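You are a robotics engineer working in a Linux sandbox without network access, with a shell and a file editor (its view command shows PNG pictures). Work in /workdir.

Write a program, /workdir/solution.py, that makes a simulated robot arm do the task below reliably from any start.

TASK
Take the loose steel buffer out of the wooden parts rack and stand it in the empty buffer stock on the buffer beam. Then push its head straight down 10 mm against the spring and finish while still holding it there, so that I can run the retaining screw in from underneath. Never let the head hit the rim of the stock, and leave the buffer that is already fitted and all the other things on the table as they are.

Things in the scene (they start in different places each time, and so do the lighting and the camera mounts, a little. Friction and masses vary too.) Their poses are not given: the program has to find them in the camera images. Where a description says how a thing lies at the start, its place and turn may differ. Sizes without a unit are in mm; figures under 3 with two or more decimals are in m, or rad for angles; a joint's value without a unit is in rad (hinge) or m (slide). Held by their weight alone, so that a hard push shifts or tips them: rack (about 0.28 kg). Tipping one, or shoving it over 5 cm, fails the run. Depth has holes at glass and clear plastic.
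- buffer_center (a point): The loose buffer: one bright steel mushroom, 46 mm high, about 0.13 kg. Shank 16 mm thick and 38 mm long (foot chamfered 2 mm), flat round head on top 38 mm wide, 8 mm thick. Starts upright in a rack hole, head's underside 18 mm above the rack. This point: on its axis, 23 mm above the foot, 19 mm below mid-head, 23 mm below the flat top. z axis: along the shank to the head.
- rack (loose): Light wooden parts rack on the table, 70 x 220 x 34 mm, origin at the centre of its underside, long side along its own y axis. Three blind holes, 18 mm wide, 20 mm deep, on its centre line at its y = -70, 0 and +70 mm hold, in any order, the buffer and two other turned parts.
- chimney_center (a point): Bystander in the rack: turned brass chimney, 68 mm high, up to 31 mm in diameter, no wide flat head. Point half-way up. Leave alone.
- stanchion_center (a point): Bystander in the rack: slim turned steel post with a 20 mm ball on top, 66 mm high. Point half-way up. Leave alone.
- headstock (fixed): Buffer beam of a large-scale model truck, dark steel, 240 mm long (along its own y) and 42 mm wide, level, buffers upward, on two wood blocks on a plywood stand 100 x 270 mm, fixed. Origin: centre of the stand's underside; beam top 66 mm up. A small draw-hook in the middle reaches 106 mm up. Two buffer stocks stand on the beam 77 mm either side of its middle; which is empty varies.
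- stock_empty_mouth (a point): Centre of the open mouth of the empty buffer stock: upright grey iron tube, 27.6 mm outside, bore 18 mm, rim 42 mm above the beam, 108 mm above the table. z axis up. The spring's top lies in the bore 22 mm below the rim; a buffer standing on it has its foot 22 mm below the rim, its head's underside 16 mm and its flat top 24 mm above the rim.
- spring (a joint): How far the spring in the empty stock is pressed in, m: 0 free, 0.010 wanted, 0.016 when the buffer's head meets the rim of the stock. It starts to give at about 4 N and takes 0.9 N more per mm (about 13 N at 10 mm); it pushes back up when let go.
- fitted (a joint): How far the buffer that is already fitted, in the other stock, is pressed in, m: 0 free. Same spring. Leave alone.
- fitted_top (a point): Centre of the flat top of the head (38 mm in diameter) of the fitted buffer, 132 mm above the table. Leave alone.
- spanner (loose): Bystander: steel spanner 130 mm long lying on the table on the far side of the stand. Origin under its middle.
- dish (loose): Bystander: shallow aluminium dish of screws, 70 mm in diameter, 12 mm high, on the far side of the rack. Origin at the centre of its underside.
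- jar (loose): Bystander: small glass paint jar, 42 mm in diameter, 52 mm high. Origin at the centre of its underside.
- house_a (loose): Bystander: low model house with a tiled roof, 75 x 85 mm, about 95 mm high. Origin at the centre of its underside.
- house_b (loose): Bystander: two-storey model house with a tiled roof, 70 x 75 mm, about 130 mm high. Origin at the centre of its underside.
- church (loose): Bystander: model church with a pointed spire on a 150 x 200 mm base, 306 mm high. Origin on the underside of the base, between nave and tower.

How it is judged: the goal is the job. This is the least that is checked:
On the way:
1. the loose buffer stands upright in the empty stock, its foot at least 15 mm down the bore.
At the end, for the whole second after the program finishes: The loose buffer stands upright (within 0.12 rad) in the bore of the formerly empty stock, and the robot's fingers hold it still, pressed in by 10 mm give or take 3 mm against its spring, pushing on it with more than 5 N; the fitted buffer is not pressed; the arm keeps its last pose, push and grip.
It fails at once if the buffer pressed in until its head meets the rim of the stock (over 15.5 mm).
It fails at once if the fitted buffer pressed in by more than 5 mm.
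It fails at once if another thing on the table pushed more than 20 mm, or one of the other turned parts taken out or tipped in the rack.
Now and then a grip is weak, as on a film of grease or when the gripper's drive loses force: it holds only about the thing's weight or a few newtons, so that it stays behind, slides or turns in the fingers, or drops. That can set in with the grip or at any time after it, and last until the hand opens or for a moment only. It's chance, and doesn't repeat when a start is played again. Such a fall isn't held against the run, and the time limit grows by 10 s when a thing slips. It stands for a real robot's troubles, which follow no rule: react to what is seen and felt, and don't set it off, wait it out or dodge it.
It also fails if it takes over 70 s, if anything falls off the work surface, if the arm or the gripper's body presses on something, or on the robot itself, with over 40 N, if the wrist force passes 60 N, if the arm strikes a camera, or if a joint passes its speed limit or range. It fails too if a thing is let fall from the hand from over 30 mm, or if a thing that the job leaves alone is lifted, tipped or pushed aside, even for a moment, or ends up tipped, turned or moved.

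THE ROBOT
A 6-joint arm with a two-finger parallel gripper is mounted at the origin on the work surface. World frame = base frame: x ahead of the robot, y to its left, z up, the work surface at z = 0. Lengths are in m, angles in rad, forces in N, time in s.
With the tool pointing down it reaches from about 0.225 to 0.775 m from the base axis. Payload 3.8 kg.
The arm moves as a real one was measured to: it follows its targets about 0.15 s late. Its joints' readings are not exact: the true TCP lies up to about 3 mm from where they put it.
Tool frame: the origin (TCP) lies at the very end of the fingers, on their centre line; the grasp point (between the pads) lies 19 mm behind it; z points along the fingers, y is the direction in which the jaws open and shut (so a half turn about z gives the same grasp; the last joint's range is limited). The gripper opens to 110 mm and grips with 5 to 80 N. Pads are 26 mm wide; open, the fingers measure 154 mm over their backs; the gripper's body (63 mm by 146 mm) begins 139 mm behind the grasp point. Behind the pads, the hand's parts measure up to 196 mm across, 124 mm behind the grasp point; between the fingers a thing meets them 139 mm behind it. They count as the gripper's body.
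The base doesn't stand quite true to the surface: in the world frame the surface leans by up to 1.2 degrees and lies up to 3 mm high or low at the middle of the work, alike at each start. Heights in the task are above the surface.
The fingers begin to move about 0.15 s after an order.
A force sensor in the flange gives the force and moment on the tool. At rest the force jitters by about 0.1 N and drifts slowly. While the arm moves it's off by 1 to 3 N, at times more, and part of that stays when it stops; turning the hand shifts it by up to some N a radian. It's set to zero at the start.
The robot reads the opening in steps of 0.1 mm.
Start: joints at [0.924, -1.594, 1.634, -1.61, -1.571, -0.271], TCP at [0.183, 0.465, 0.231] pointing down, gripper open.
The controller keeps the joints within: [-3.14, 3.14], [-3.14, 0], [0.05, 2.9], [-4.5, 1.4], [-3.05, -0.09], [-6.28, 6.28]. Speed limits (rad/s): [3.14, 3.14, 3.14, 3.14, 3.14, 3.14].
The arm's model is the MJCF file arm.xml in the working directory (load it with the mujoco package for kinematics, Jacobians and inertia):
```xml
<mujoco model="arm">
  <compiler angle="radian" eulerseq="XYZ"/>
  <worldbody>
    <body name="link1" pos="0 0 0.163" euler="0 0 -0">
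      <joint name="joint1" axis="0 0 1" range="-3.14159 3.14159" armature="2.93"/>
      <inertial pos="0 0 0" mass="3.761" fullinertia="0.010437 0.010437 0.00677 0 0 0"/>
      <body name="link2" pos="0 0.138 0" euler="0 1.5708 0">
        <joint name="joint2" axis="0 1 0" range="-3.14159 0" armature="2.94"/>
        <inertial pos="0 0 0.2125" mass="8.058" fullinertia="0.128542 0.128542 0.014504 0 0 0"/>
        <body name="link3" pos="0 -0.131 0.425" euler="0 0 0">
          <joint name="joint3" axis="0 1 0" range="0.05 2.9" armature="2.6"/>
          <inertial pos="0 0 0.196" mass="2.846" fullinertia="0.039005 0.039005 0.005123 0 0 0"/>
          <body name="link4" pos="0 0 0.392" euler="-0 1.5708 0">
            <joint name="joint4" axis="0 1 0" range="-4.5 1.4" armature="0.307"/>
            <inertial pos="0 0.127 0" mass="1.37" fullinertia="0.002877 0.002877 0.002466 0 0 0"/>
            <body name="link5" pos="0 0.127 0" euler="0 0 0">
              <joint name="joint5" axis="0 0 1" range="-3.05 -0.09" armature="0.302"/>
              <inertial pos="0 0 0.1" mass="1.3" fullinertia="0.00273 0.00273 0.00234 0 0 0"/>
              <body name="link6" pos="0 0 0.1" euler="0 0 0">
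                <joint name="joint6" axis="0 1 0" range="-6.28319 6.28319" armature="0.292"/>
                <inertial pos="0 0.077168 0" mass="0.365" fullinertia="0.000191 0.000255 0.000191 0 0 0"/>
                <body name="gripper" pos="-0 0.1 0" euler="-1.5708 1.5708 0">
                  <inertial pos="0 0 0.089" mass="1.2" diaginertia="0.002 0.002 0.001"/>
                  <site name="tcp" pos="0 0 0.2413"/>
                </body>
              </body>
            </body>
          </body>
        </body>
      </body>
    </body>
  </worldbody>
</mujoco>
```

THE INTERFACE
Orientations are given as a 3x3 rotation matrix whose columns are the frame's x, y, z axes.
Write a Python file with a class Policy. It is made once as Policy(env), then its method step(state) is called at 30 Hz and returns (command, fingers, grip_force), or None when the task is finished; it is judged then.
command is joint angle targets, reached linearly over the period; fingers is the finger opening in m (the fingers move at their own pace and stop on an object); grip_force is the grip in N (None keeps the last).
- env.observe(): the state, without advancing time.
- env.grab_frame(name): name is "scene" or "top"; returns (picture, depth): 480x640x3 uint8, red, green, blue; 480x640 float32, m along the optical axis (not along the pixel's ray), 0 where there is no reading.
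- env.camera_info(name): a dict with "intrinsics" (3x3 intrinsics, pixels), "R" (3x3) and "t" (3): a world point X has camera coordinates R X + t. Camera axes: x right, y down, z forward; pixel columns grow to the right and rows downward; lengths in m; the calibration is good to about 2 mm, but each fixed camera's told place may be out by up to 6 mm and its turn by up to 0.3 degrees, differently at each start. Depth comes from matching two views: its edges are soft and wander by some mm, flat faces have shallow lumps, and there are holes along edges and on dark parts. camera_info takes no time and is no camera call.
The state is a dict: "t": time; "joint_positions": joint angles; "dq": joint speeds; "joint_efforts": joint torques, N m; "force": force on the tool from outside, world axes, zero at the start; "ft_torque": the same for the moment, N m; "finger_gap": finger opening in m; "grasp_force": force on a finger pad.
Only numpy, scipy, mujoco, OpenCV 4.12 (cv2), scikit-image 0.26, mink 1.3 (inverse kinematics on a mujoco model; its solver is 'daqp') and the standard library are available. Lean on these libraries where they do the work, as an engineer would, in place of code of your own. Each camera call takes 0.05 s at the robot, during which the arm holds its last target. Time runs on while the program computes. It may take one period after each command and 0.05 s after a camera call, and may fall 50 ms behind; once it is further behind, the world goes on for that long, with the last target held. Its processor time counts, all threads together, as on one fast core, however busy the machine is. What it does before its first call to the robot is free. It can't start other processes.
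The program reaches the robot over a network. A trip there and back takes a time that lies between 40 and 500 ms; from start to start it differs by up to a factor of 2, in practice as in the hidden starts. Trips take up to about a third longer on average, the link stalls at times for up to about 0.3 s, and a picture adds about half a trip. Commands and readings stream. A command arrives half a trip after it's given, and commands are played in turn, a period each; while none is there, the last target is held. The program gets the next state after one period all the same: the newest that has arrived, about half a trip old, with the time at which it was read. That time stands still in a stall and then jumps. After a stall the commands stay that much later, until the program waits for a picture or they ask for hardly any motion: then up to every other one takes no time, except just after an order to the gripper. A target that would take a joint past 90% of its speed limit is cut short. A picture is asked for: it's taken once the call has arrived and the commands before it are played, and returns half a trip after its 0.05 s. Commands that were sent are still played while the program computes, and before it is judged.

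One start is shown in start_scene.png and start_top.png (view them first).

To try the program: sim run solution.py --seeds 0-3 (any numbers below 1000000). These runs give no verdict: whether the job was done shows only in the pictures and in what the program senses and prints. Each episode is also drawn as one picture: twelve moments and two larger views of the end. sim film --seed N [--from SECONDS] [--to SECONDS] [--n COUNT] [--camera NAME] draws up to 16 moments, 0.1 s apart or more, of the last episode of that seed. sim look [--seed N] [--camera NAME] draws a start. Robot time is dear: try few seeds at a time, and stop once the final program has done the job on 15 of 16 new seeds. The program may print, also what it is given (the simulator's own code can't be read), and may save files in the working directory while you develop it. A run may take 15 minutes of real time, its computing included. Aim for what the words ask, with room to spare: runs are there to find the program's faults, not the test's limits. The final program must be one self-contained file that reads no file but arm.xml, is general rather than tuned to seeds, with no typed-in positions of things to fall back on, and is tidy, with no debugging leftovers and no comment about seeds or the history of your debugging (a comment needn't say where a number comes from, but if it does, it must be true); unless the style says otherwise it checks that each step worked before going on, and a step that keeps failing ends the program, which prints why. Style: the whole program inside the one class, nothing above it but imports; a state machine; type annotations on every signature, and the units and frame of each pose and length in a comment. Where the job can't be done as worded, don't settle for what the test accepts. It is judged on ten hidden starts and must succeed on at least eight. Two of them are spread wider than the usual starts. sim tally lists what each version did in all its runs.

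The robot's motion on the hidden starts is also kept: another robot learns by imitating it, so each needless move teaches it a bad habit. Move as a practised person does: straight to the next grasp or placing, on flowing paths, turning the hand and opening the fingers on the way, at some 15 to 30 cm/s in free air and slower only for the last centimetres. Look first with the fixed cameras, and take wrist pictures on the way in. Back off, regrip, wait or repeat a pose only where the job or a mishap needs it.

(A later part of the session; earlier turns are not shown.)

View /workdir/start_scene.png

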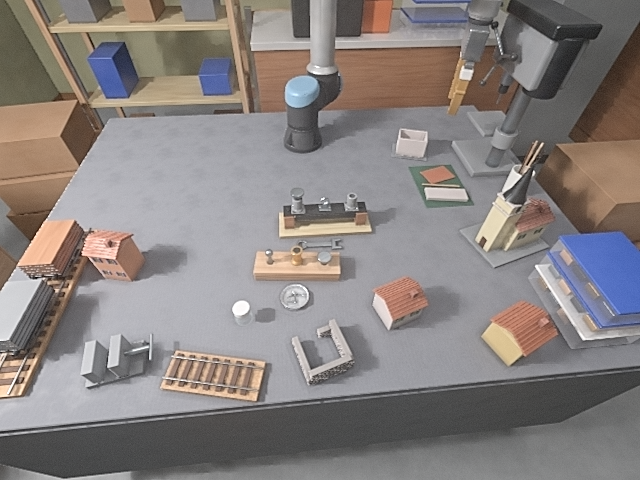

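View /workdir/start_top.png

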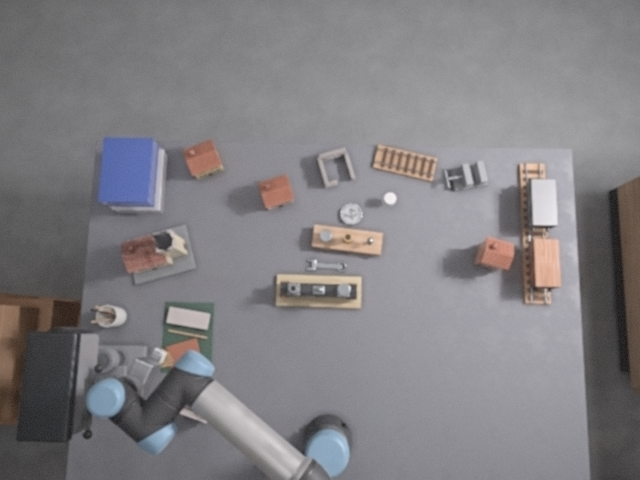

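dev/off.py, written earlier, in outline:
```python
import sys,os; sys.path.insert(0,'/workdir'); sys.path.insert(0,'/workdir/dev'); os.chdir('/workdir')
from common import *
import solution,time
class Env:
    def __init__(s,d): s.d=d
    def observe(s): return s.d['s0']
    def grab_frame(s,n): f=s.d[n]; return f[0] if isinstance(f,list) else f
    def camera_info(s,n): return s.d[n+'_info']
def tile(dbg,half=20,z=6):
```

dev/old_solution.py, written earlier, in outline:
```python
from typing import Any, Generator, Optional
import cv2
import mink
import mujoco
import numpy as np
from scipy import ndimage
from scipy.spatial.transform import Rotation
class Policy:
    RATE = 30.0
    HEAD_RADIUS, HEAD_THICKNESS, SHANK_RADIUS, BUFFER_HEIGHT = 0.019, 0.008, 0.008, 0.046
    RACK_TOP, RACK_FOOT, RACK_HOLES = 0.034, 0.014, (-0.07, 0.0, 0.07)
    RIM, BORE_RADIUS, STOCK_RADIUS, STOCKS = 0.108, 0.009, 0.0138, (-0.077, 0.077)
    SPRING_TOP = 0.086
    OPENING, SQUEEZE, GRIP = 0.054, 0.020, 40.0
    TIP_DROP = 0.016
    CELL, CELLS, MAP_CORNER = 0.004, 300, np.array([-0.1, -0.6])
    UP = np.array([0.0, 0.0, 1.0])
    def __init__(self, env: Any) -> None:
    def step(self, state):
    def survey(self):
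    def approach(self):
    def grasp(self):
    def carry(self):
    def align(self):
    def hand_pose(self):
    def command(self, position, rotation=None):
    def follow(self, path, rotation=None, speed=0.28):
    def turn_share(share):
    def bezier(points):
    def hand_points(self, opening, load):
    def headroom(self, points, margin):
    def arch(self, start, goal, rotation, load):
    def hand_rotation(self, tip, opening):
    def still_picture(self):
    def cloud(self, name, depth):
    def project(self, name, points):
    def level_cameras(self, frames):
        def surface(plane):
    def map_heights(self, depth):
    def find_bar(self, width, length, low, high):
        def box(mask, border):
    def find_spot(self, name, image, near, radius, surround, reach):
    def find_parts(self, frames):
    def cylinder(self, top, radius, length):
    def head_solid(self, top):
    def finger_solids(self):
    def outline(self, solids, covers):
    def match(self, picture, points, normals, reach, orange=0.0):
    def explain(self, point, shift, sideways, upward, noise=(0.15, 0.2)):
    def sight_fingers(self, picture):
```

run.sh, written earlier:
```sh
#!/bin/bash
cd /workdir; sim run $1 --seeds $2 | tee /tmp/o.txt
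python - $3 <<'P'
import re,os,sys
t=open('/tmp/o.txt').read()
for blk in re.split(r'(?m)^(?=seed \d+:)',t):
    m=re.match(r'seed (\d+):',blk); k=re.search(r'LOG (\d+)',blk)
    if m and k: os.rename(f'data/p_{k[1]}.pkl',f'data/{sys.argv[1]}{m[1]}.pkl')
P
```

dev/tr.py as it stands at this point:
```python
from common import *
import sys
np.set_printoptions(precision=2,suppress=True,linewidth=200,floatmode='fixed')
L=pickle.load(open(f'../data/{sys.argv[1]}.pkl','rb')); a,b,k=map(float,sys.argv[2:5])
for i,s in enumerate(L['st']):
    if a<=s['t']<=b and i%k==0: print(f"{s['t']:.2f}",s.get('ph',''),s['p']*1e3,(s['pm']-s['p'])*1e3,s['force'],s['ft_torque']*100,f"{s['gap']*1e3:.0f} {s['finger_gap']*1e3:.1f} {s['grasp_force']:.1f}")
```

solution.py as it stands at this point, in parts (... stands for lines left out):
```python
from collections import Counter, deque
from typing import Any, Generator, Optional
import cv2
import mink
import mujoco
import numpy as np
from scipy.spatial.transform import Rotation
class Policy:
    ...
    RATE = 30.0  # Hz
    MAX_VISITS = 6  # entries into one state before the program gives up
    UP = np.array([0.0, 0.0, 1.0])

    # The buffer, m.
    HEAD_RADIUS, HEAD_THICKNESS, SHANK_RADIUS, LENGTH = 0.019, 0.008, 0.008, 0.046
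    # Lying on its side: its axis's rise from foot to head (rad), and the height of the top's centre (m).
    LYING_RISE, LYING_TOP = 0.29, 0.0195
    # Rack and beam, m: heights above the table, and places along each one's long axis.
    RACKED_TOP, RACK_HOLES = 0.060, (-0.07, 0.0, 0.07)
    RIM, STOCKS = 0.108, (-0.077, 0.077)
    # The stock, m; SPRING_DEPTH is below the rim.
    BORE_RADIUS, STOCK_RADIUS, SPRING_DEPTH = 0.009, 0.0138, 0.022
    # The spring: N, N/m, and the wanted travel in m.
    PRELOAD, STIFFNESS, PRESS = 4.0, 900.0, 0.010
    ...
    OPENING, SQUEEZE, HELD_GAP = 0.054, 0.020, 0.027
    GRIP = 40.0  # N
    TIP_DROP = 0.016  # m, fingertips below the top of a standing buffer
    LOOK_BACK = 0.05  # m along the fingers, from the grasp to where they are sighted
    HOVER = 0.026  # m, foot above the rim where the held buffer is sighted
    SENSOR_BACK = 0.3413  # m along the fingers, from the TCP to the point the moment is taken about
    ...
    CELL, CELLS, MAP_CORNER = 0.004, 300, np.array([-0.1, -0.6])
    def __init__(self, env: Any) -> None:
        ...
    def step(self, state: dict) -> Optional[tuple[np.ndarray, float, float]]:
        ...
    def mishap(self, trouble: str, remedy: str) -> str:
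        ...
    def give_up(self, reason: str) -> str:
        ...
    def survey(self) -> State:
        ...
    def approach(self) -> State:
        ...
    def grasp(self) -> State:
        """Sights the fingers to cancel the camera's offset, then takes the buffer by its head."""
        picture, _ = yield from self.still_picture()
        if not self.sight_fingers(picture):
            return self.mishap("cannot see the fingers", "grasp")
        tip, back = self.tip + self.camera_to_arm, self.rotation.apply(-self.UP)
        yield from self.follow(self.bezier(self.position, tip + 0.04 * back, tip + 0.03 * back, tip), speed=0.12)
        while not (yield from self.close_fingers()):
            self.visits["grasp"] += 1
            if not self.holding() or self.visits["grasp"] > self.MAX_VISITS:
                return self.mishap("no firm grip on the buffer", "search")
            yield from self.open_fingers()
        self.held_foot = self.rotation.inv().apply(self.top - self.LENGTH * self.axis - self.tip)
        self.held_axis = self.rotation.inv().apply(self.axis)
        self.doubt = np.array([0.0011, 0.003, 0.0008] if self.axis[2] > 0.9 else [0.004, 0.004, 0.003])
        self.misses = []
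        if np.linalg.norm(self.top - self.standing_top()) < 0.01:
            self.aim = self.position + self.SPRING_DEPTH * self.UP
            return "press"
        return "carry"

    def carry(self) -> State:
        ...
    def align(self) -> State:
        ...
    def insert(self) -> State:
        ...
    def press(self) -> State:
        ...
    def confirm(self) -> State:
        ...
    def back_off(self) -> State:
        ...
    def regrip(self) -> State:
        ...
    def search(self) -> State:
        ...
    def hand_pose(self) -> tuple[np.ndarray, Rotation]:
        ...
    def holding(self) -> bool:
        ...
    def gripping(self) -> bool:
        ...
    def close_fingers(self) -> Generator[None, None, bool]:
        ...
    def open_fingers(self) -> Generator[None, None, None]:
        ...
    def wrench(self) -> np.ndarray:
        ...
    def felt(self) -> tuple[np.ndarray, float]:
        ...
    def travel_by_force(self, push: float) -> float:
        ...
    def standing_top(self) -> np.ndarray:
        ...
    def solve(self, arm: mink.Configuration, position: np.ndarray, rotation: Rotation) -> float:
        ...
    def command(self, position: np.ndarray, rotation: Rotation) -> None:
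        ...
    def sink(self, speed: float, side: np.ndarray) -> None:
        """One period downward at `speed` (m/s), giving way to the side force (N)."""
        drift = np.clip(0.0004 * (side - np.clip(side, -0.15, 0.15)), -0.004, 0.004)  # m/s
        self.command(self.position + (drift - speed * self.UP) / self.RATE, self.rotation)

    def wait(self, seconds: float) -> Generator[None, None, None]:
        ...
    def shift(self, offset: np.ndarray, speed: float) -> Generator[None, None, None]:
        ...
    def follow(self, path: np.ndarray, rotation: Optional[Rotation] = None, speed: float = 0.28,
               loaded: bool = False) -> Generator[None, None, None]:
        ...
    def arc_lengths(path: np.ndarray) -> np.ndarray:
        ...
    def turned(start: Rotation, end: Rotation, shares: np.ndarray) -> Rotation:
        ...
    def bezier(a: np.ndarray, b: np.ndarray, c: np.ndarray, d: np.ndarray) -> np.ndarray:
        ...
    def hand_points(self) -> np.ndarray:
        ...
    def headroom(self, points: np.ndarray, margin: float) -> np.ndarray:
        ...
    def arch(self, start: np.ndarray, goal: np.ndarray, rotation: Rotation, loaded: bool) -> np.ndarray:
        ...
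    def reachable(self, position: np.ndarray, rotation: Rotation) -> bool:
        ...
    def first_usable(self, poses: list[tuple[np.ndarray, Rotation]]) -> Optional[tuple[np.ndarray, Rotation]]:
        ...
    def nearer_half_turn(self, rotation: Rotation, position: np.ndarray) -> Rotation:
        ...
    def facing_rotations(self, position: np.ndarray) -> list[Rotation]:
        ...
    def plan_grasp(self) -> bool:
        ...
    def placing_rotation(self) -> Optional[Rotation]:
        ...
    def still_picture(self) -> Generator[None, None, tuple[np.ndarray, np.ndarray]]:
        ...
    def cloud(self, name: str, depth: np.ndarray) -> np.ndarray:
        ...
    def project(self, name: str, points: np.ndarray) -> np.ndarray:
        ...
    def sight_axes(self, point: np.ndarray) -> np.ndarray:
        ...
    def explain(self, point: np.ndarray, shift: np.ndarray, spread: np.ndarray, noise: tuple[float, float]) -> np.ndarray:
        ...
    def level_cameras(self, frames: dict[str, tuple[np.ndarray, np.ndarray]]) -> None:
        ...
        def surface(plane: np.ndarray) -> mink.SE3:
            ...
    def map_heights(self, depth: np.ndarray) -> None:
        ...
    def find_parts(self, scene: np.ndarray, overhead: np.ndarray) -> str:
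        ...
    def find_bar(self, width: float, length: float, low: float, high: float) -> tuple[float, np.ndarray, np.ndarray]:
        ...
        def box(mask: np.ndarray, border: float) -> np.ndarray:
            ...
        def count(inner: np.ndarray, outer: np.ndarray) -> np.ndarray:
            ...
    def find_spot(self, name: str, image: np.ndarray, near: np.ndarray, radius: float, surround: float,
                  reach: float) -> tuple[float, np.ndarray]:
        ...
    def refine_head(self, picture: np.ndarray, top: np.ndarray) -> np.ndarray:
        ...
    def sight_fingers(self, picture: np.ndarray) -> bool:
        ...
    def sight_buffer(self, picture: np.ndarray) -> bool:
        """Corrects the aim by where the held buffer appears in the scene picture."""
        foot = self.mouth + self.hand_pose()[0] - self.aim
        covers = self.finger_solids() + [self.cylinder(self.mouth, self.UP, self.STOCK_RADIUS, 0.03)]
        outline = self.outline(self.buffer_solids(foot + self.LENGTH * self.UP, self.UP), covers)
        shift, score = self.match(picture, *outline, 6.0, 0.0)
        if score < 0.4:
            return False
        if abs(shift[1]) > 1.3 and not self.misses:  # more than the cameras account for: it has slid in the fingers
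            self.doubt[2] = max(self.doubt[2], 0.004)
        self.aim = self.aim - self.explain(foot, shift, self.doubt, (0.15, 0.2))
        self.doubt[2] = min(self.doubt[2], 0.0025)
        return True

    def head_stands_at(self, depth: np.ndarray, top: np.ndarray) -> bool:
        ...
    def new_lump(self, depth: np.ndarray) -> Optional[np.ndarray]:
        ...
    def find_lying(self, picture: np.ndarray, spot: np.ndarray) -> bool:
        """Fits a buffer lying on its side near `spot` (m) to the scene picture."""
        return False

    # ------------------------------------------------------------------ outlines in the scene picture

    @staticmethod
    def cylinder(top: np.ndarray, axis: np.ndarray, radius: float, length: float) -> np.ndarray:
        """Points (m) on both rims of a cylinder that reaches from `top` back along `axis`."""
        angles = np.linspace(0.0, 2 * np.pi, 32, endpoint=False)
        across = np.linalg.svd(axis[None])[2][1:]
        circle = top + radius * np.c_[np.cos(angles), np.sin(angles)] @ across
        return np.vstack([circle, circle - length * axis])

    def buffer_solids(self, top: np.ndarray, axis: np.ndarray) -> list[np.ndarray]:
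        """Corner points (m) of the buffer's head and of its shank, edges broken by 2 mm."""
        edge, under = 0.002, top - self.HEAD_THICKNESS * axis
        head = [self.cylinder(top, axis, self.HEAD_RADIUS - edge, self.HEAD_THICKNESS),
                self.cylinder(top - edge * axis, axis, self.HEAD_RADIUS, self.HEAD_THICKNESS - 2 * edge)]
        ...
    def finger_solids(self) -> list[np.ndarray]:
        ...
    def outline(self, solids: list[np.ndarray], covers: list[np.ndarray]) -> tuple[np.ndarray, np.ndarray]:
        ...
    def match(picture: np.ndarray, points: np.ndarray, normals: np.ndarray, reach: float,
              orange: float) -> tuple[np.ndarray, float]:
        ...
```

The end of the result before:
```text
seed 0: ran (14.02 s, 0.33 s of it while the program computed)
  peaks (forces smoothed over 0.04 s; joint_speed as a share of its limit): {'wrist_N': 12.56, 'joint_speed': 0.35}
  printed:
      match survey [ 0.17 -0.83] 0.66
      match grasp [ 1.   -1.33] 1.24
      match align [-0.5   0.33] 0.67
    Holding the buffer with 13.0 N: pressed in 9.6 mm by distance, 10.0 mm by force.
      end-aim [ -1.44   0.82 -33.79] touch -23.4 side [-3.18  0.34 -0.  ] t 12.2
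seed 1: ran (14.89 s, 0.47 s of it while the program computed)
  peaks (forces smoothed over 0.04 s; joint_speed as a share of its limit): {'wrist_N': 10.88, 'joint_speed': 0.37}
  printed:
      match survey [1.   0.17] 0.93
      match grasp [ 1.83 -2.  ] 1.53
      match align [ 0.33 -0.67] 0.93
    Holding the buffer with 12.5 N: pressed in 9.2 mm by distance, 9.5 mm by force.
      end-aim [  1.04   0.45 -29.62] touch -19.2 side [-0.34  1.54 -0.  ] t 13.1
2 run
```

```bash
cd /workdir/dev; sed -i "s/s\['force'\],s\['ft_torque'\]\*100/s['felt'][0][:2],round(s['felt'][1],1)/" tr.py; python tr.py t0 7 13 3;  python tr.py t1 8.5 13.2 3; ls ../pics
```

```bash
cd /workdir; cp $(ls -t pics/*_0.png | head -1) /tmp/f.png
```

View /tmp/f.png

```text
7.03 carry [470.09 244.19 168.00] [ -0.38 -51.94  15.39] [ 0.64 -0.71] -0.6 20 33.2 40.0
7.12 carry [470.12 246.04 163.85] [ -0.16 -33.96  16.40] [ 0.62 -0.48] -0.1 20 33.2 40.0
7.24 carry [470.12 246.10 162.96] [ -0.04 -12.46  10.44] [ 0.65 -0.24] -2.0 20 33.2 40.0
7.32 align [470.12 246.10 162.94] [-0.12 -5.51  6.17] [ 0.63 -0.46] -1.4 20 33.2 40.0
7.43 align [470.12 246.10 162.94] [-0.18 -1.27  1.78] [ 0.62 -0.80] -1.5 20 33.2 40.0
7.73 insert [470.11 246.21 162.23] [-0.06 -0.15  0.65] [ 0.69 -0.92] -1.0 20 33.2 40.0
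7.83 insert [470.02 246.80 158.35] [ 0.04 -0.73  4.50] [ 0.67 -0.95] -1.2 20 33.2 40.0
7.92 insert [469.94 247.39 152.02] [ 0.12 -1.29 10.76] [ 0.67 -0.93] -0.8 20 33.2 40.0
8.03 insert [469.93 247.48 145.66] [ 0.19 -1.16 15.86] [ 0.66 -0.98] -0.6 20 33.2 40.0
8.12 insert [469.93 247.48 141.74] [ 0.10 -0.70 16.35] [ 0.64 -0.91] -0.3 20 33.2 40.0
8.24 insert [469.93 247.48 141.02] [ 0.02 -0.21 10.51] [ 0.59 -0.96] -0.4 20 33.2 40.0
8.32 insert [469.93 247.48 140.22] [-0.07 -0.09  6.52] [-0.00 -0.02] 0.4 20 33.2 40.0
8.43 insert [469.93 247.48 139.42] [-0.12 -0.05  3.31] [-0.01  0.00] -0.2 20 33.2 40.0
8.53 insert [469.93 247.48 138.62] [-0.11 -0.03  2.55] [0.06 0.01] -0.0 20 33.2 40.0
8.64 insert [469.93 247.48 137.82] [-0.07 -0.03  2.33] [0.01 0.00] 0.0 20 33.2 40.0
8.73 insert [469.93 247.48 137.02] [-0.06 -0.02  2.37] [-0.01  0.01] 0.2 20 33.2 40.0
8.84 insert [469.93 247.48 136.22] [-0.06 -0.02  2.29] [ 0.02 -0.01] 0.1 20 33.2 40.0
8.92 insert [469.93 247.48 135.42] [-0.06 -0.02  2.49] [0.01 0.00] 0.2 20 33.2 40.0
9.03 insert [469.93 247.48 134.62] [-0.07 -0.02  2.35] [-0.01 -0.03] 0.5 20 33.2 40.0
9.13 insert [469.93 247.48 133.82] [-0.07 -0.02  2.35] [-0.02  0.00] 0.2 20 33.2 40.0
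9.23 insert [469.92 247.48 133.24] [0.04 0.02 2.29] [-0.71 -0.08] 4.3 20 33.2 40.0
9.33 insert [469.90 247.49 132.71] [0.06 0.06 2.11] [-0.82  0.51] 1.2 20 33.2 40.0
9.43 insert [469.86 247.52 131.93] [-0.09  0.08  1.99] [-0.94  0.86] 0.4 20 33.2 40.0
9.53 press [469.83 247.54 131.13] [-0.12  0.06  2.10] [-0.97  0.88] 0.0 20 33.2 40.0
9.63 press [469.80 247.58 129.93] [-0.11  0.06  2.67] [-1.02  0.96] 0.3 20 33.2 40.0
9.73 press [469.76 247.61 128.43] [-0.11  0.06  3.45] [-1.01  0.96] 0.3 20 33.2 40.0
9.82 press [469.73 247.64 126.93] [-0.10  0.06  4.20] [-1.01  0.98] 0.4 20 33.2 40.0
9.92 press [469.69 247.67 125.43] [-0.09  0.06  4.69] [-1.07  1.02] 0.8 20 33.2 40.0
10.03 press [469.65 247.71 123.93] [-0.10  0.06  4.56] [-1.12  1.10] 0.2 20 33.2 40.0
10.13 press [469.62 247.75 122.43] [-0.11  0.07  4.59] [-1.12  1.20] 0.4 20 33.2 40.0
10.24 press [469.58 247.79 120.93] [-0.12  0.06  4.47] [-1.18  1.21] 0.8 20 33.2 40.0
10.33 press [469.53 247.84 119.43] [-0.11  0.06  4.60] [-1.21  1.23] 0.4 20 33.2 40.0
10.43 press [469.49 247.88 117.93] [-0.11  0.05  4.59] [-1.25  1.28] 0.4 20 33.2 40.0
10.53 press [469.44 247.93 116.43] [-0.11  0.06  4.72] [-1.33  1.31] 0.6 20 33.2 40.0
10.64 press [469.40 247.97 114.93] [-0.12  0.07  4.47] [-1.35  1.32] 0.6 20 33.2 40.0
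10.71 press [469.35 248.02 113.43] [-0.11  0.04  4.96] [-1.39  1.34] 0.9 20 33.2 40.0
10.83 press [469.30 248.07 111.93] [-0.12  0.06  4.58] [-1.47  1.38] 0.9 20 33.2 40.0
10.93 press [469.24 248.12 110.43] [-0.12  0.06  4.59] [-1.52  1.41] 0.3 20 33.2 40.0
11.03 press [469.17 248.17 108.93] [0.01 0.08 4.86] [-2.53  1.05] 5.3 20 33.2 40.0
11.12 press [469.06 248.20 107.43] [0.12 0.12 5.05] [-3.01  0.96] 6.2 20 33.2 40.0
11.22 press [468.93 248.23 105.96] [0.23 0.14 5.24] [-3.40  0.85] 6.7 20 33.2 40.0
11.33 press [468.79 248.26 104.73] [0.33 0.19 4.82] [-3.79  0.73] 8.7 20 33.2 40.0
11.43 press [468.64 248.28 104.01] [0.41 0.20 4.23] [-3.86  0.79] 9.6 20 33.2 40.0
11.52 press [468.49 248.30 103.63] [0.52 0.22 3.35] [-3.96  0.63] 10.9 20 33.2 40.0
11.63 confirm [468.49 248.30 103.63] [0.44 0.26 2.04] [-3.80  0.54] 12.7 20 33.2 40.0
11.74 confirm [468.49 248.30 103.63] [0.38 0.27 1.28] [-3.43  0.45] 12.7 20 33.2 40.0
11.83 confirm [468.49 248.30 103.63] [0.33 0.28 0.96] [-3.21  0.37] 12.8 20 33.2 40.0
11.93 confirm [468.49 248.30 103.63] [0.33 0.29 0.87] [-3.17  0.36] 13.1 20 33.2 40.0
12.03 confirm [468.49 248.30 103.63] [0.32 0.29 0.84] [-3.17  0.34] 12.8 20 33.2 40.0
12.14 confirm [468.49 248.30 103.63] [0.32 0.29 0.83] [-3.16  0.33] 12.9 20 33.2 40.0
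8.71 insert [ 613.61 -299.17  161.29] [-0.18  0.14  0.57] [-0.10  0.12] -1.2 20 33.2 40.0
8.82 insert [ 614.12 -299.51  157.25] [-0.69  0.46  4.59] [-0.09  0.15] -1.0 20 33.2 40.0
8.90 insert [ 614.63 -299.85  150.64] [-1.17  0.79 11.14] [-0.08  0.15] -0.9 20 33.2 40.0
8.99 insert [ 614.71 -299.90  144.01] [-1.07  0.72 16.87] [-0.13  0.16] -1.0 20 33.2 40.0
9.11 insert [ 614.71 -299.90  139.92] [-0.59  0.41 16.92] [-0.08  0.12] -0.7 20 33.2 40.0
9.21 insert [ 614.71 -299.90  139.17] [-0.22  0.17 11.92] [-0.07  0.12] -0.3 20 33.2 40.0
9.31 insert [ 614.71 -299.90  138.37] [-0.15  0.10  6.66] [-0.00  0.01] -0.5 20 33.2 40.0
9.42 insert [ 614.71 -299.90  137.57] [-0.15  0.11  3.28] [-0.04 -0.00] -0.4 20 33.2 40.0
9.50 insert [ 614.71 -299.90  136.77] [-0.13  0.09  2.78] [ 0.01 -0.01] 0.0 20 33.2 40.0
9.61 insert [ 614.71 -299.90  135.97] [-0.09  0.06  2.62] [0.01 0.07] 0.8 20 33.2 40.0
9.71 insert [ 614.71 -299.89  135.37] [0.07 0.02 2.65] [0.14 0.65] 4.2 20 33.2 40.0
9.82 insert [ 614.71 -299.85  135.34] [ 0.29 -0.04  2.21] [0.21 1.37] 8.3 20 33.2 40.0
9.92 insert [ 614.74 -299.85  134.54] [0.09 0.04 1.79] [1.15 0.16] -0.3 20 33.2 40.0
9.99 insert [ 614.79 -299.85  133.74] [0.03 0.07 1.97] [1.25 0.22] -0.5 20 33.2 40.0
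10.11 insert [ 614.83 -299.85  132.94] [0.02 0.11 2.24] [1.25 0.28] 0.3 20 33.2 40.0
10.22 insert [ 614.87 -299.84  132.14] [0.00 0.12 2.32] [1.26 0.33] -0.2 20 33.2 40.0
10.31 insert [ 614.92 -299.83  131.34] [-0.02  0.11  2.43] [1.28 0.33] -0.2 20 33.2 40.0
10.39 insert [ 614.96 -299.82  130.54] [-0.03  0.11  2.60] [1.29 0.33] -0.1 20 33.2 40.0
10.52 insert [ 615.01 -299.82  129.74] [-0.02  0.11  2.45] [1.30 0.35] 0.3 20 33.2 40.0
10.59 press [ 615.06 -299.81  128.94] [-0.03  0.11  2.72] [1.28 0.38] -0.1 20 33.2 40.0
10.72 press [ 615.10 -299.80  127.74] [-0.02  0.10  2.95] [1.26 0.37] -0.0 20 33.2 40.0
10.82 press [ 615.15 -299.79  126.24] [-0.03  0.12  3.65] [1.29 0.39] -0.0 20 33.2 40.0
10.88 press [ 615.19 -299.78  124.74] [-0.04  0.11  4.67] [1.28 0.36] 0.1 20 33.2 40.0
11.02 press [ 615.24 -299.77  123.24] [-0.01  0.11  4.72] [1.27 0.40] 0.1 20 33.2 40.0
11.12 press [ 615.28 -299.76  121.74] [-0.01  0.11  4.83] [1.32 0.42] -0.2 20 33.2 40.0
11.20 press [ 615.33 -299.75  120.24] [-0.02  0.10  5.11] [1.34 0.40] 0.1 20 33.2 40.0
11.32 press [ 615.38 -299.74  118.74] [-0.02  0.11  4.88] [1.39 0.43] 0.1 20 33.2 40.0
11.39 press [ 615.43 -299.73  117.29] [-0.02  0.11  5.21] [1.44 0.43] -0.2 20 33.2 40.0
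11.52 press [ 615.48 -299.72  115.79] [-0.01  0.12  4.84] [1.51 0.45] 0.2 20 33.2 40.0
11.62 press [ 615.54 -299.71  114.29] [-0.01  0.12  4.85] [1.51 0.44] -0.3 20 33.2 40.0
11.69 press [ 615.59 -299.69  112.83] [-0.02  0.12  5.20] [1.54 0.44] -0.4 20 33.2 40.0
11.82 press [ 615.65 -299.67  111.33] [0.09 0.06 5.02] [1.34 0.95] 4.0 20 33.2 40.0
11.88 press [ 615.69 -299.64  110.05] [ 0.17 -0.01  5.67] [1.11 0.97] 4.7 20 33.2 40.0
12.01 press [ 615.72 -299.60  108.72] [ 0.26 -0.08  5.22] [0.85 1.07] 6.1 20 33.2 40.0
12.11 press [ 615.74 -299.56  107.36] [ 0.32 -0.14  5.22] [0.55 1.17] 7.1 20 33.2 40.0
12.21 press [ 615.75 -299.52  106.51] [ 0.37 -0.18  4.82] [0.29 1.32] 8.6 20 33.2 40.0
12.30 press [ 615.75 -299.47  106.02] [ 0.43 -0.22  4.19] [0.08 1.44] 9.9 20 33.2 40.0
12.42 confirm [ 615.75 -299.45  105.95] [ 0.49 -0.22  2.86] [-0.12  1.53] 11.0 20 33.2 40.0
12.51 confirm [ 615.75 -299.45  105.95] [ 0.52 -0.21  2.05] [-0.23  1.57] 11.9 20 33.2 40.0
12.62 confirm [ 615.75 -299.45  105.95] [ 0.55 -0.19  1.45] [-0.27  1.48] 12.5 20 33.2 40.0
12.70 confirm [ 615.75 -299.45  105.95] [ 0.57 -0.19  1.28] [-0.32  1.51] 12.7 20 33.2 40.0
12.82 confirm [ 615.75 -299.45  105.95] [ 0.58 -0.19  1.23] [-0.33  1.54] 12.6 20 33.2 40.0
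12.91 confirm [ 615.75 -299.45  105.95] [ 0.58 -0.18  1.22] [-0.35  1.56] 12.4 20 33.2 40.0
12.98 confirm [ 615.75 -299.45  105.95] [ 0.58 -0.18  1.22] [-0.34  1.53] 12.4 20 33.2 40.0
film_16_3.png
film_16_4.png
film_20_0.png
film_20_1.png
film_20_2.png
film_20_3.png
film_28_10.png
film_28_11.png
film_28_4.png
film_28_5.png
film_28_6.png
film_28_7.png
film_28_8.png
film_28_9.png
film_30_0.png
film_30_1.png
```

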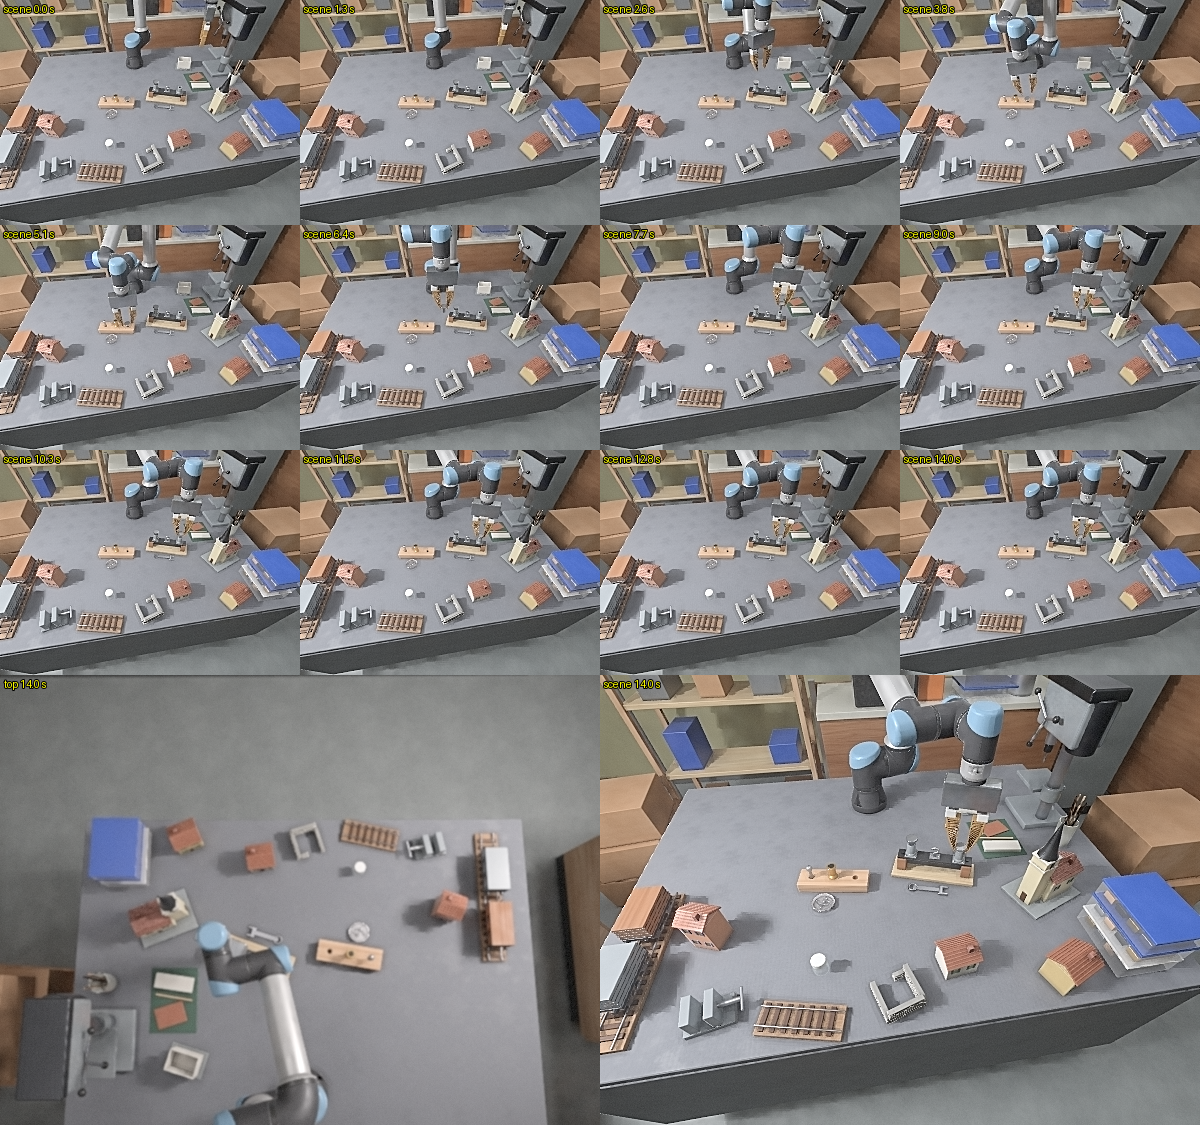

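```bash
cd /workdir; cat > dev/e2.py <<'E'
from off import *
import old_solution
from scipy.spatial.transform import Rotation
D=[]
approx={'q1':(1.3,.4),'q2':(-2.1,.3),'q3':(-1.1,.7),'t0':(-2.3,1.3),'t1':(2.4,.5)}
for name in ['r4','r5','r6','r7','r8','r10','r11',*approx]:
    L=pickle.load(open(f'data/{name}.pkl','rb')); P=solution.Policy(Env(L['d'])); fr={n:L['d'][n] for n in('scene','top')}
    P.level_cameras(fr); P.map_heights(fr['top'][1]); P.find_parts(fr['scene'][0],fr['top'][0])
    g,h=L['pics'][2:4]; S=L['st']
    aim=L['aim'] if 'aim' in L else [s['p'] for s in S if s['ph']=='insert'][18]
    tr=L['truth'] if 'truth' in L else aim+np.r_[approx[name],0]*1e-3
    tip=[s['p'] for s in S if s['ph']=='grasp'][-1]
    carry=tip+P.mouth-(P.top-.046*P.UP)
    P.state=h['st']; P.camera_to_arm=h['vars']['camera_to_arm']; P.aim=carry
    foot=P.mouth+P.hand_pose()[0]-carry; sol=P.buffer_solids(foot+.046*P.UP,P.UP); cov=P.finger_solids()+[P.cylinder(P.mouth,P.UP,.0138,.03)]
    sh,sc=P.match(h['f'][0],*P.outline(sol,cov),6,0)
    f2=foot+P.explain(foot,sh,np.array([.1,.1,0]),(.1,.1)); sol=P.buffer_solids(f2+.046*P.UP,P.UP)
    sh2,_=P.match(h['f'][0],*P.outline(sol[1:],cov+sol[:1]),1.,0)
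    tv=(P.mouth-P.top)*[1,1,0]; tv/=np.linalg.norm(tv); tv*=np.sign(tv[1]); A=np.array([[tv[1],-tv[0],0],tv,[0,0,1]])
    e=tr-carry; e[2]=0; D.append((P,foot,sh,sh+sh2,A,e))
    print(name,'travel',(A@e)[:2]*1e3,'los',(P.sight_axes(foot)@e)[:2]*1e3,'pic',(e+f2-foot)[:2]*1e3,sh2)
def ev(frame,sp,k,noise=(.15,.2)):
    E=[]
    for P,foot,sh,sh2,A,e in D:
        st=(A if frame else P.sight_axes(foot))*np.array(sp)[:,None]*1e-3; mv=P.project('scene',foot+st)-P.project('scene',foot)
        E.append((e+st.T@mv@np.linalg.solve(mv.T@mv+np.diag(noise)**2,(sh,sh2)[k]))[:2]*1e3)
    E=np.array(E); print(frame,sp,k,E.mean(0),E.std(0).round(2).tolist(),np.linalg.norm(E,axis=1))
for fr in (0,1):
  for sp in ((1.1,3,.8),(1.1,3,1.3),(2,3,1.),(.5,3,1.3)):
    for k in (0,1): ev(fr,sp,k)
E
python dev/e2.py
```

```text
r4 travel [1.6 3.5] los [ 1.  -3.7] pic [-0.3  1.1] [ 0.  -0.2]
r5 travel [0.9 1.1] los [-1.3 -0.6] pic [1.3 0.6] [0. 0.]
r6 travel [ 3.1 -2.1] los [-3.6  1. ] pic [0.1 1.5] [0.  0.2]
r7 travel [0.8 0.9] los [-0.9 -0.8] pic [-1.5  1.5] [0. 0.]
r8 travel [0.3 1.7] los [ 0.6 -1.6] pic [1.6 0.7] [ 0.2 -0.2]
r10 travel [-0.9  2.3] los [ 0.5 -2.4] pic [-1.6 -0. ] [ 0.  -0.3]
r11 travel [-1.2  4.8] los [ 0.6 -4.9] pic [-0.1  0.9] [0. 0.]
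q1 travel [ 1.4 -1.8] los [-0.6  2.2] pic [2.5 0.4] [-0.3 -0.7]
q2 travel [3.  0.5] los [-2.8 -1. ] pic [ 0.5 -0. ] [ 0.  -0.7]
q3 travel [ 3.6 -0.7] los [-3.7  0. ] pic [3.8 0.8] [ 0.  -0.5]
t0 travel [-2.5  2.6] los [ 3.4 -1.5] pic [-1.2  0.8] [0.2 0. ]
t1 travel [ 3.6 -0.2] los [-3.2  1.6] pic [1.6 0.2] [0. 0.]
0 (1.1, 3, 0.8) 0 [0.8 0.7] [1.65, 0.52] [1.4 1.4 2.3 1.4 1.3 1.1 1.  1.6 1.9 3.8 2.6 2.5]
0 (1.1, 3, 0.8) 1 [0.5 0.8] [1.55, 0.65] [1.5 1.4 2.6 1.4 1.7 1.7 1.  0.6 0.7 3.  2.8 2.5]
0 (1.1, 3, 1.3) 0 [0.8 0.7] [1.75, 0.57] [1.4 1.4 2.8 1.4 1.3 1.  1.  1.3 2.2 3.8 2.9 2.7]
0 (1.1, 3, 1.3) 1 [0.6 0.7] [1.67, 0.69] [1.5 1.4 3.  1.4 1.7 1.4 1.  0.7 1.5 3.2 3.  2.7]
0 (2, 3, 1.0) 0 [0.7 0.7] [1.57, 0.48] [1.3 1.4 1.7 1.5 1.3 1.3 1.  2.  1.4 3.9 2.2 2.1]
0 (2, 3, 1.0) 1 [0.2 0.8] [1.44, 0.62] [1.6 1.4 2.  1.5 1.7 2.1 1.  0.6 0.4 2.7 2.4 2.1]
0 (0.5, 3, 1.3) 0 [0.9 0.7] [1.92, 0.64] [1.4 1.4 3.5 1.5 1.4 0.7 1.1 0.9 2.7 3.8 3.2 3.1]
0 (0.5, 3, 1.3) 1 [0.9 0.7] [1.88, 0.74] [1.4 1.4 3.6 1.5 1.7 0.9 1.1 0.8 2.5 3.6 3.3 3.1]
1 (1.1, 3, 0.8) 0 [0.9 0.7] [1.6, 0.47] [1.1 1.4 2.  1.3 1.3 1.3 1.1 1.9 2.  3.8 2.3 2.6]
1 (1.1, 3, 0.8) 1 [0.5 0.8] [1.48, 0.61] [1.2 1.4 2.3 1.3 1.7 1.9 1.1 0.8 0.8 2.9 2.6 2.6]
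1 (1.1, 3, 1.3) 0 [0.9 0.7] [1.67, 0.5] [1.1 1.4 2.4 1.3 1.3 1.2 1.2 1.7 2.3 3.7 2.6 2.9]
1 (1.1, 3, 1.3) 1 [0.7 0.8] [1.59, 0.63] [1.1 1.4 2.6 1.3 1.7 1.6 1.2 0.9 1.5 3.1 2.8 2.9]
1 (2, 3, 1.0) 0 [0.7 0.7] [1.55, 0.47] [1.2 1.4 1.6 1.5 1.4 1.4 1.  2.1 1.5 3.8 2.1 2.2]
1 (2, 3, 1.0) 1 [0.2 0.8] [1.41, 0.6] [1.4 1.4 1.9 1.5 1.7 2.2 1.  0.6 0.4 2.7 2.3 2.2]
1 (0.5, 3, 1.3) 0 [1.1 0.7] [1.82, 0.54] [1.4 1.4 2.9 1.5 1.3 1.1 1.4 1.5 2.8 3.6 2.8 3.5]
1 (0.5, 3, 1.3) 1 [1.  0.7] [1.79, 0.66] [1.3 1.4 3.  1.5 1.7 1.2 1.4 1.3 2.6 3.5 3.  3.5]
```

```bash
cd /workdir; python - <<'E'
s=open('solution.py').read()
s=s.replace("[0.0011, 0.003, 0.0008] if","[0.0018, 0.003, 0.0011] if").replace("0.29, 0.0195","0.297, 0.0205")
s=s.replace("if abs(shift[1]) > 1.3 and","if shift[1] > 1.5 and")
s=s.replace('''        drift = np.clip(0.0004 * (side - np.clip(side, -0.15, 0.15)), -0.004, 0.004)  # m/s
''','''        jaws = self.rotation.apply([0.0, 1.0, 0.0])
        side = side - np.clip(side, -0.15, 0.15)
        # Along the pads the buffer pivots softly, so the hand has to give way faster than along the jaws.
        drift = np.clip(0.0011 * side - 0.0005 * jaws * (side @ jaws), -0.003, 0.003)  # m/s
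''')
s=s.replace('''to the scene picture."""
        return False
''','''to the scene picture."""
        before = self.cloud("scene", self.first_depth)
        beneath = before[np.linalg.norm((before - spot)[:, :2], axis=1) < 0.015, 2]
        floor = np.median(beneath) if len(beneath) and np.median(beneath) > 0.006 else 0.0  # m

        def fit(heading: float) -> tuple[float, float, np.ndarray, np.ndarray]:
            """Score, heading (rad), top (m) and axis of the best placed buffer with that heading."""
            axis = Rotation.from_euler("yz", [-self.LYING_RISE, heading]).apply([1.0, 0.0, 0.0])
            top = np.r_[(spot + 0.012 * axis)[:2], floor + self.LYING_TOP]
            shift, score = self.match(picture, *self.outline(self.buffer_solids(top, axis), []), 4.0, 0.0)
            return score, heading, top + self.explain(top, shift, np.array([0.02, 0.02, 0.0]), (0.2, 0.2)), axis

        heading = max(map(fit, np.radians(np.arange(0, 360, 15))), key=lambda found: found[0])[1]
        score, _, top, axis = max(map(fit, heading + np.radians(np.arange(-9, 10, 3))), key=lambda found: found[0])
        if score > 0.4:
            self.top, self.axis = top, axis
        return score > 0.4
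''')
open('solution.py','w').write(s)
E
cat > dev/inject_tail.py <<'E'

class Policy(Logged):
    n=0; done=False
    def step(s,st):
        r=super().step(st)
        if r is None: return r
        q,f,g=r
        if MODE[0]=='drop' and s.visits['carry']==1 and s.phase=='carry':
            s.n+=1
            if MODE[1]<=s.n<MODE[1]+9: f=.046
        if MODE[0]=='weak':
            if s.phase=='press' and s.visits['press']==1: s.n+=1
            if s.n>MODE[1] and not s.done:
                g=5.
                if f>.04: s.done=True
        return q,f,g
    def insert(s):
        if MODE[0]=='miss' and s.visits['insert']==1: s.aim=s.aim+np.array(MODE[1])*1e-3
        return (yield from super().insert())
    def approach(s):
        if MODE[0]=='drop' and s.visits['approach']>1:
            print('  found',s.top*1e3,s.axis)
            if len(MODE)>2: return 'done'
        return (yield from super().approach())
E
cat > dev/inj.sh <<'E'
#!/bin/bash
cd /workdir; (cat solution.py dev/log_tail.py; echo "MODE=$1"; cat dev/inject_tail.py) > dev/inject.py; dev/run.sh dev/inject.py $2 $3 | grep -v -e LOG -e '^[0-9]* run'
E
chmod +x dev/inj.sh; dev/inj.sh "('drop',30,1)" 20-23 d
```

```text
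seed 20: ran (14.5 s, 0.5 s of it while the program computed)
  peaks (forces smoothed over 0.04 s; joint_speed as a share of its limit): {'wrist_N': 2.9, 'joint_speed': 0.33}
  printed:
      match survey [ 0.33 -0.5 ] 0.49
      match grasp [-1.5  -1.83] 1.37
    7.3 s: the buffer slipped out of the fingers; next: search
      found [543.26 -75.54  20.5 ] [ 0.95 -0.05  0.29]
seed 21: ran (10.57 s, 0.63 s of it while the program computed)
  peaks (forces smoothed over 0.04 s; joint_speed as a share of its limit): {'wrist_N': 2.56, 'joint_speed': 0.36}
  printed:
      match survey [-1.   -0.33] 0.84
      match grasp [ 0.5  -0.67] 1.53
    7.6 s: the buffer slipped out of the fingers; next: search
      found [522.27  26.41  20.5 ] [0.52 0.8  0.29]
seed 22: ran (10.67 s, 0.57 s of it while the program computed)
  peaks (forces smoothed over 0.04 s; joint_speed as a share of its limit): {'wrist_N': 2.51, 'joint_speed': 0.34}
  printed:
      match survey [0.33 0.  ] 0.77
      match grasp [ 0.  -2.5] 1.27
    7.5 s: the buffer slipped out of the fingers; next: search
      found [535.04 -92.    20.5 ] [0.74 0.6  0.29]
seed 23: ran (14.02 s, 0.65 s of it while the program computed)
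  peaks (forces smoothed over 0.04 s; joint_speed as a share of its limit): {'wrist_N': 2.49, 'joint_speed': 0.34}
  printed:
      match survey [0. 0.] 0.84
      match grasp [ 0.  -1.5] 1.42
    8.0 s: the buffer slipped out of the fingers; next: search
      found [567.   -39.57  20.5 ] [0.52 0.8  0.29]
seed 20 drawn, picture: /workdir/pics/film_34_20.png
seed 21 drawn, picture: /workdir/pics/film_34_21.png
seed 22 drawn, picture: /workdir/pics/film_34_22.png
seed 23 drawn, picture: /workdir/pics/film_34_23.png
```

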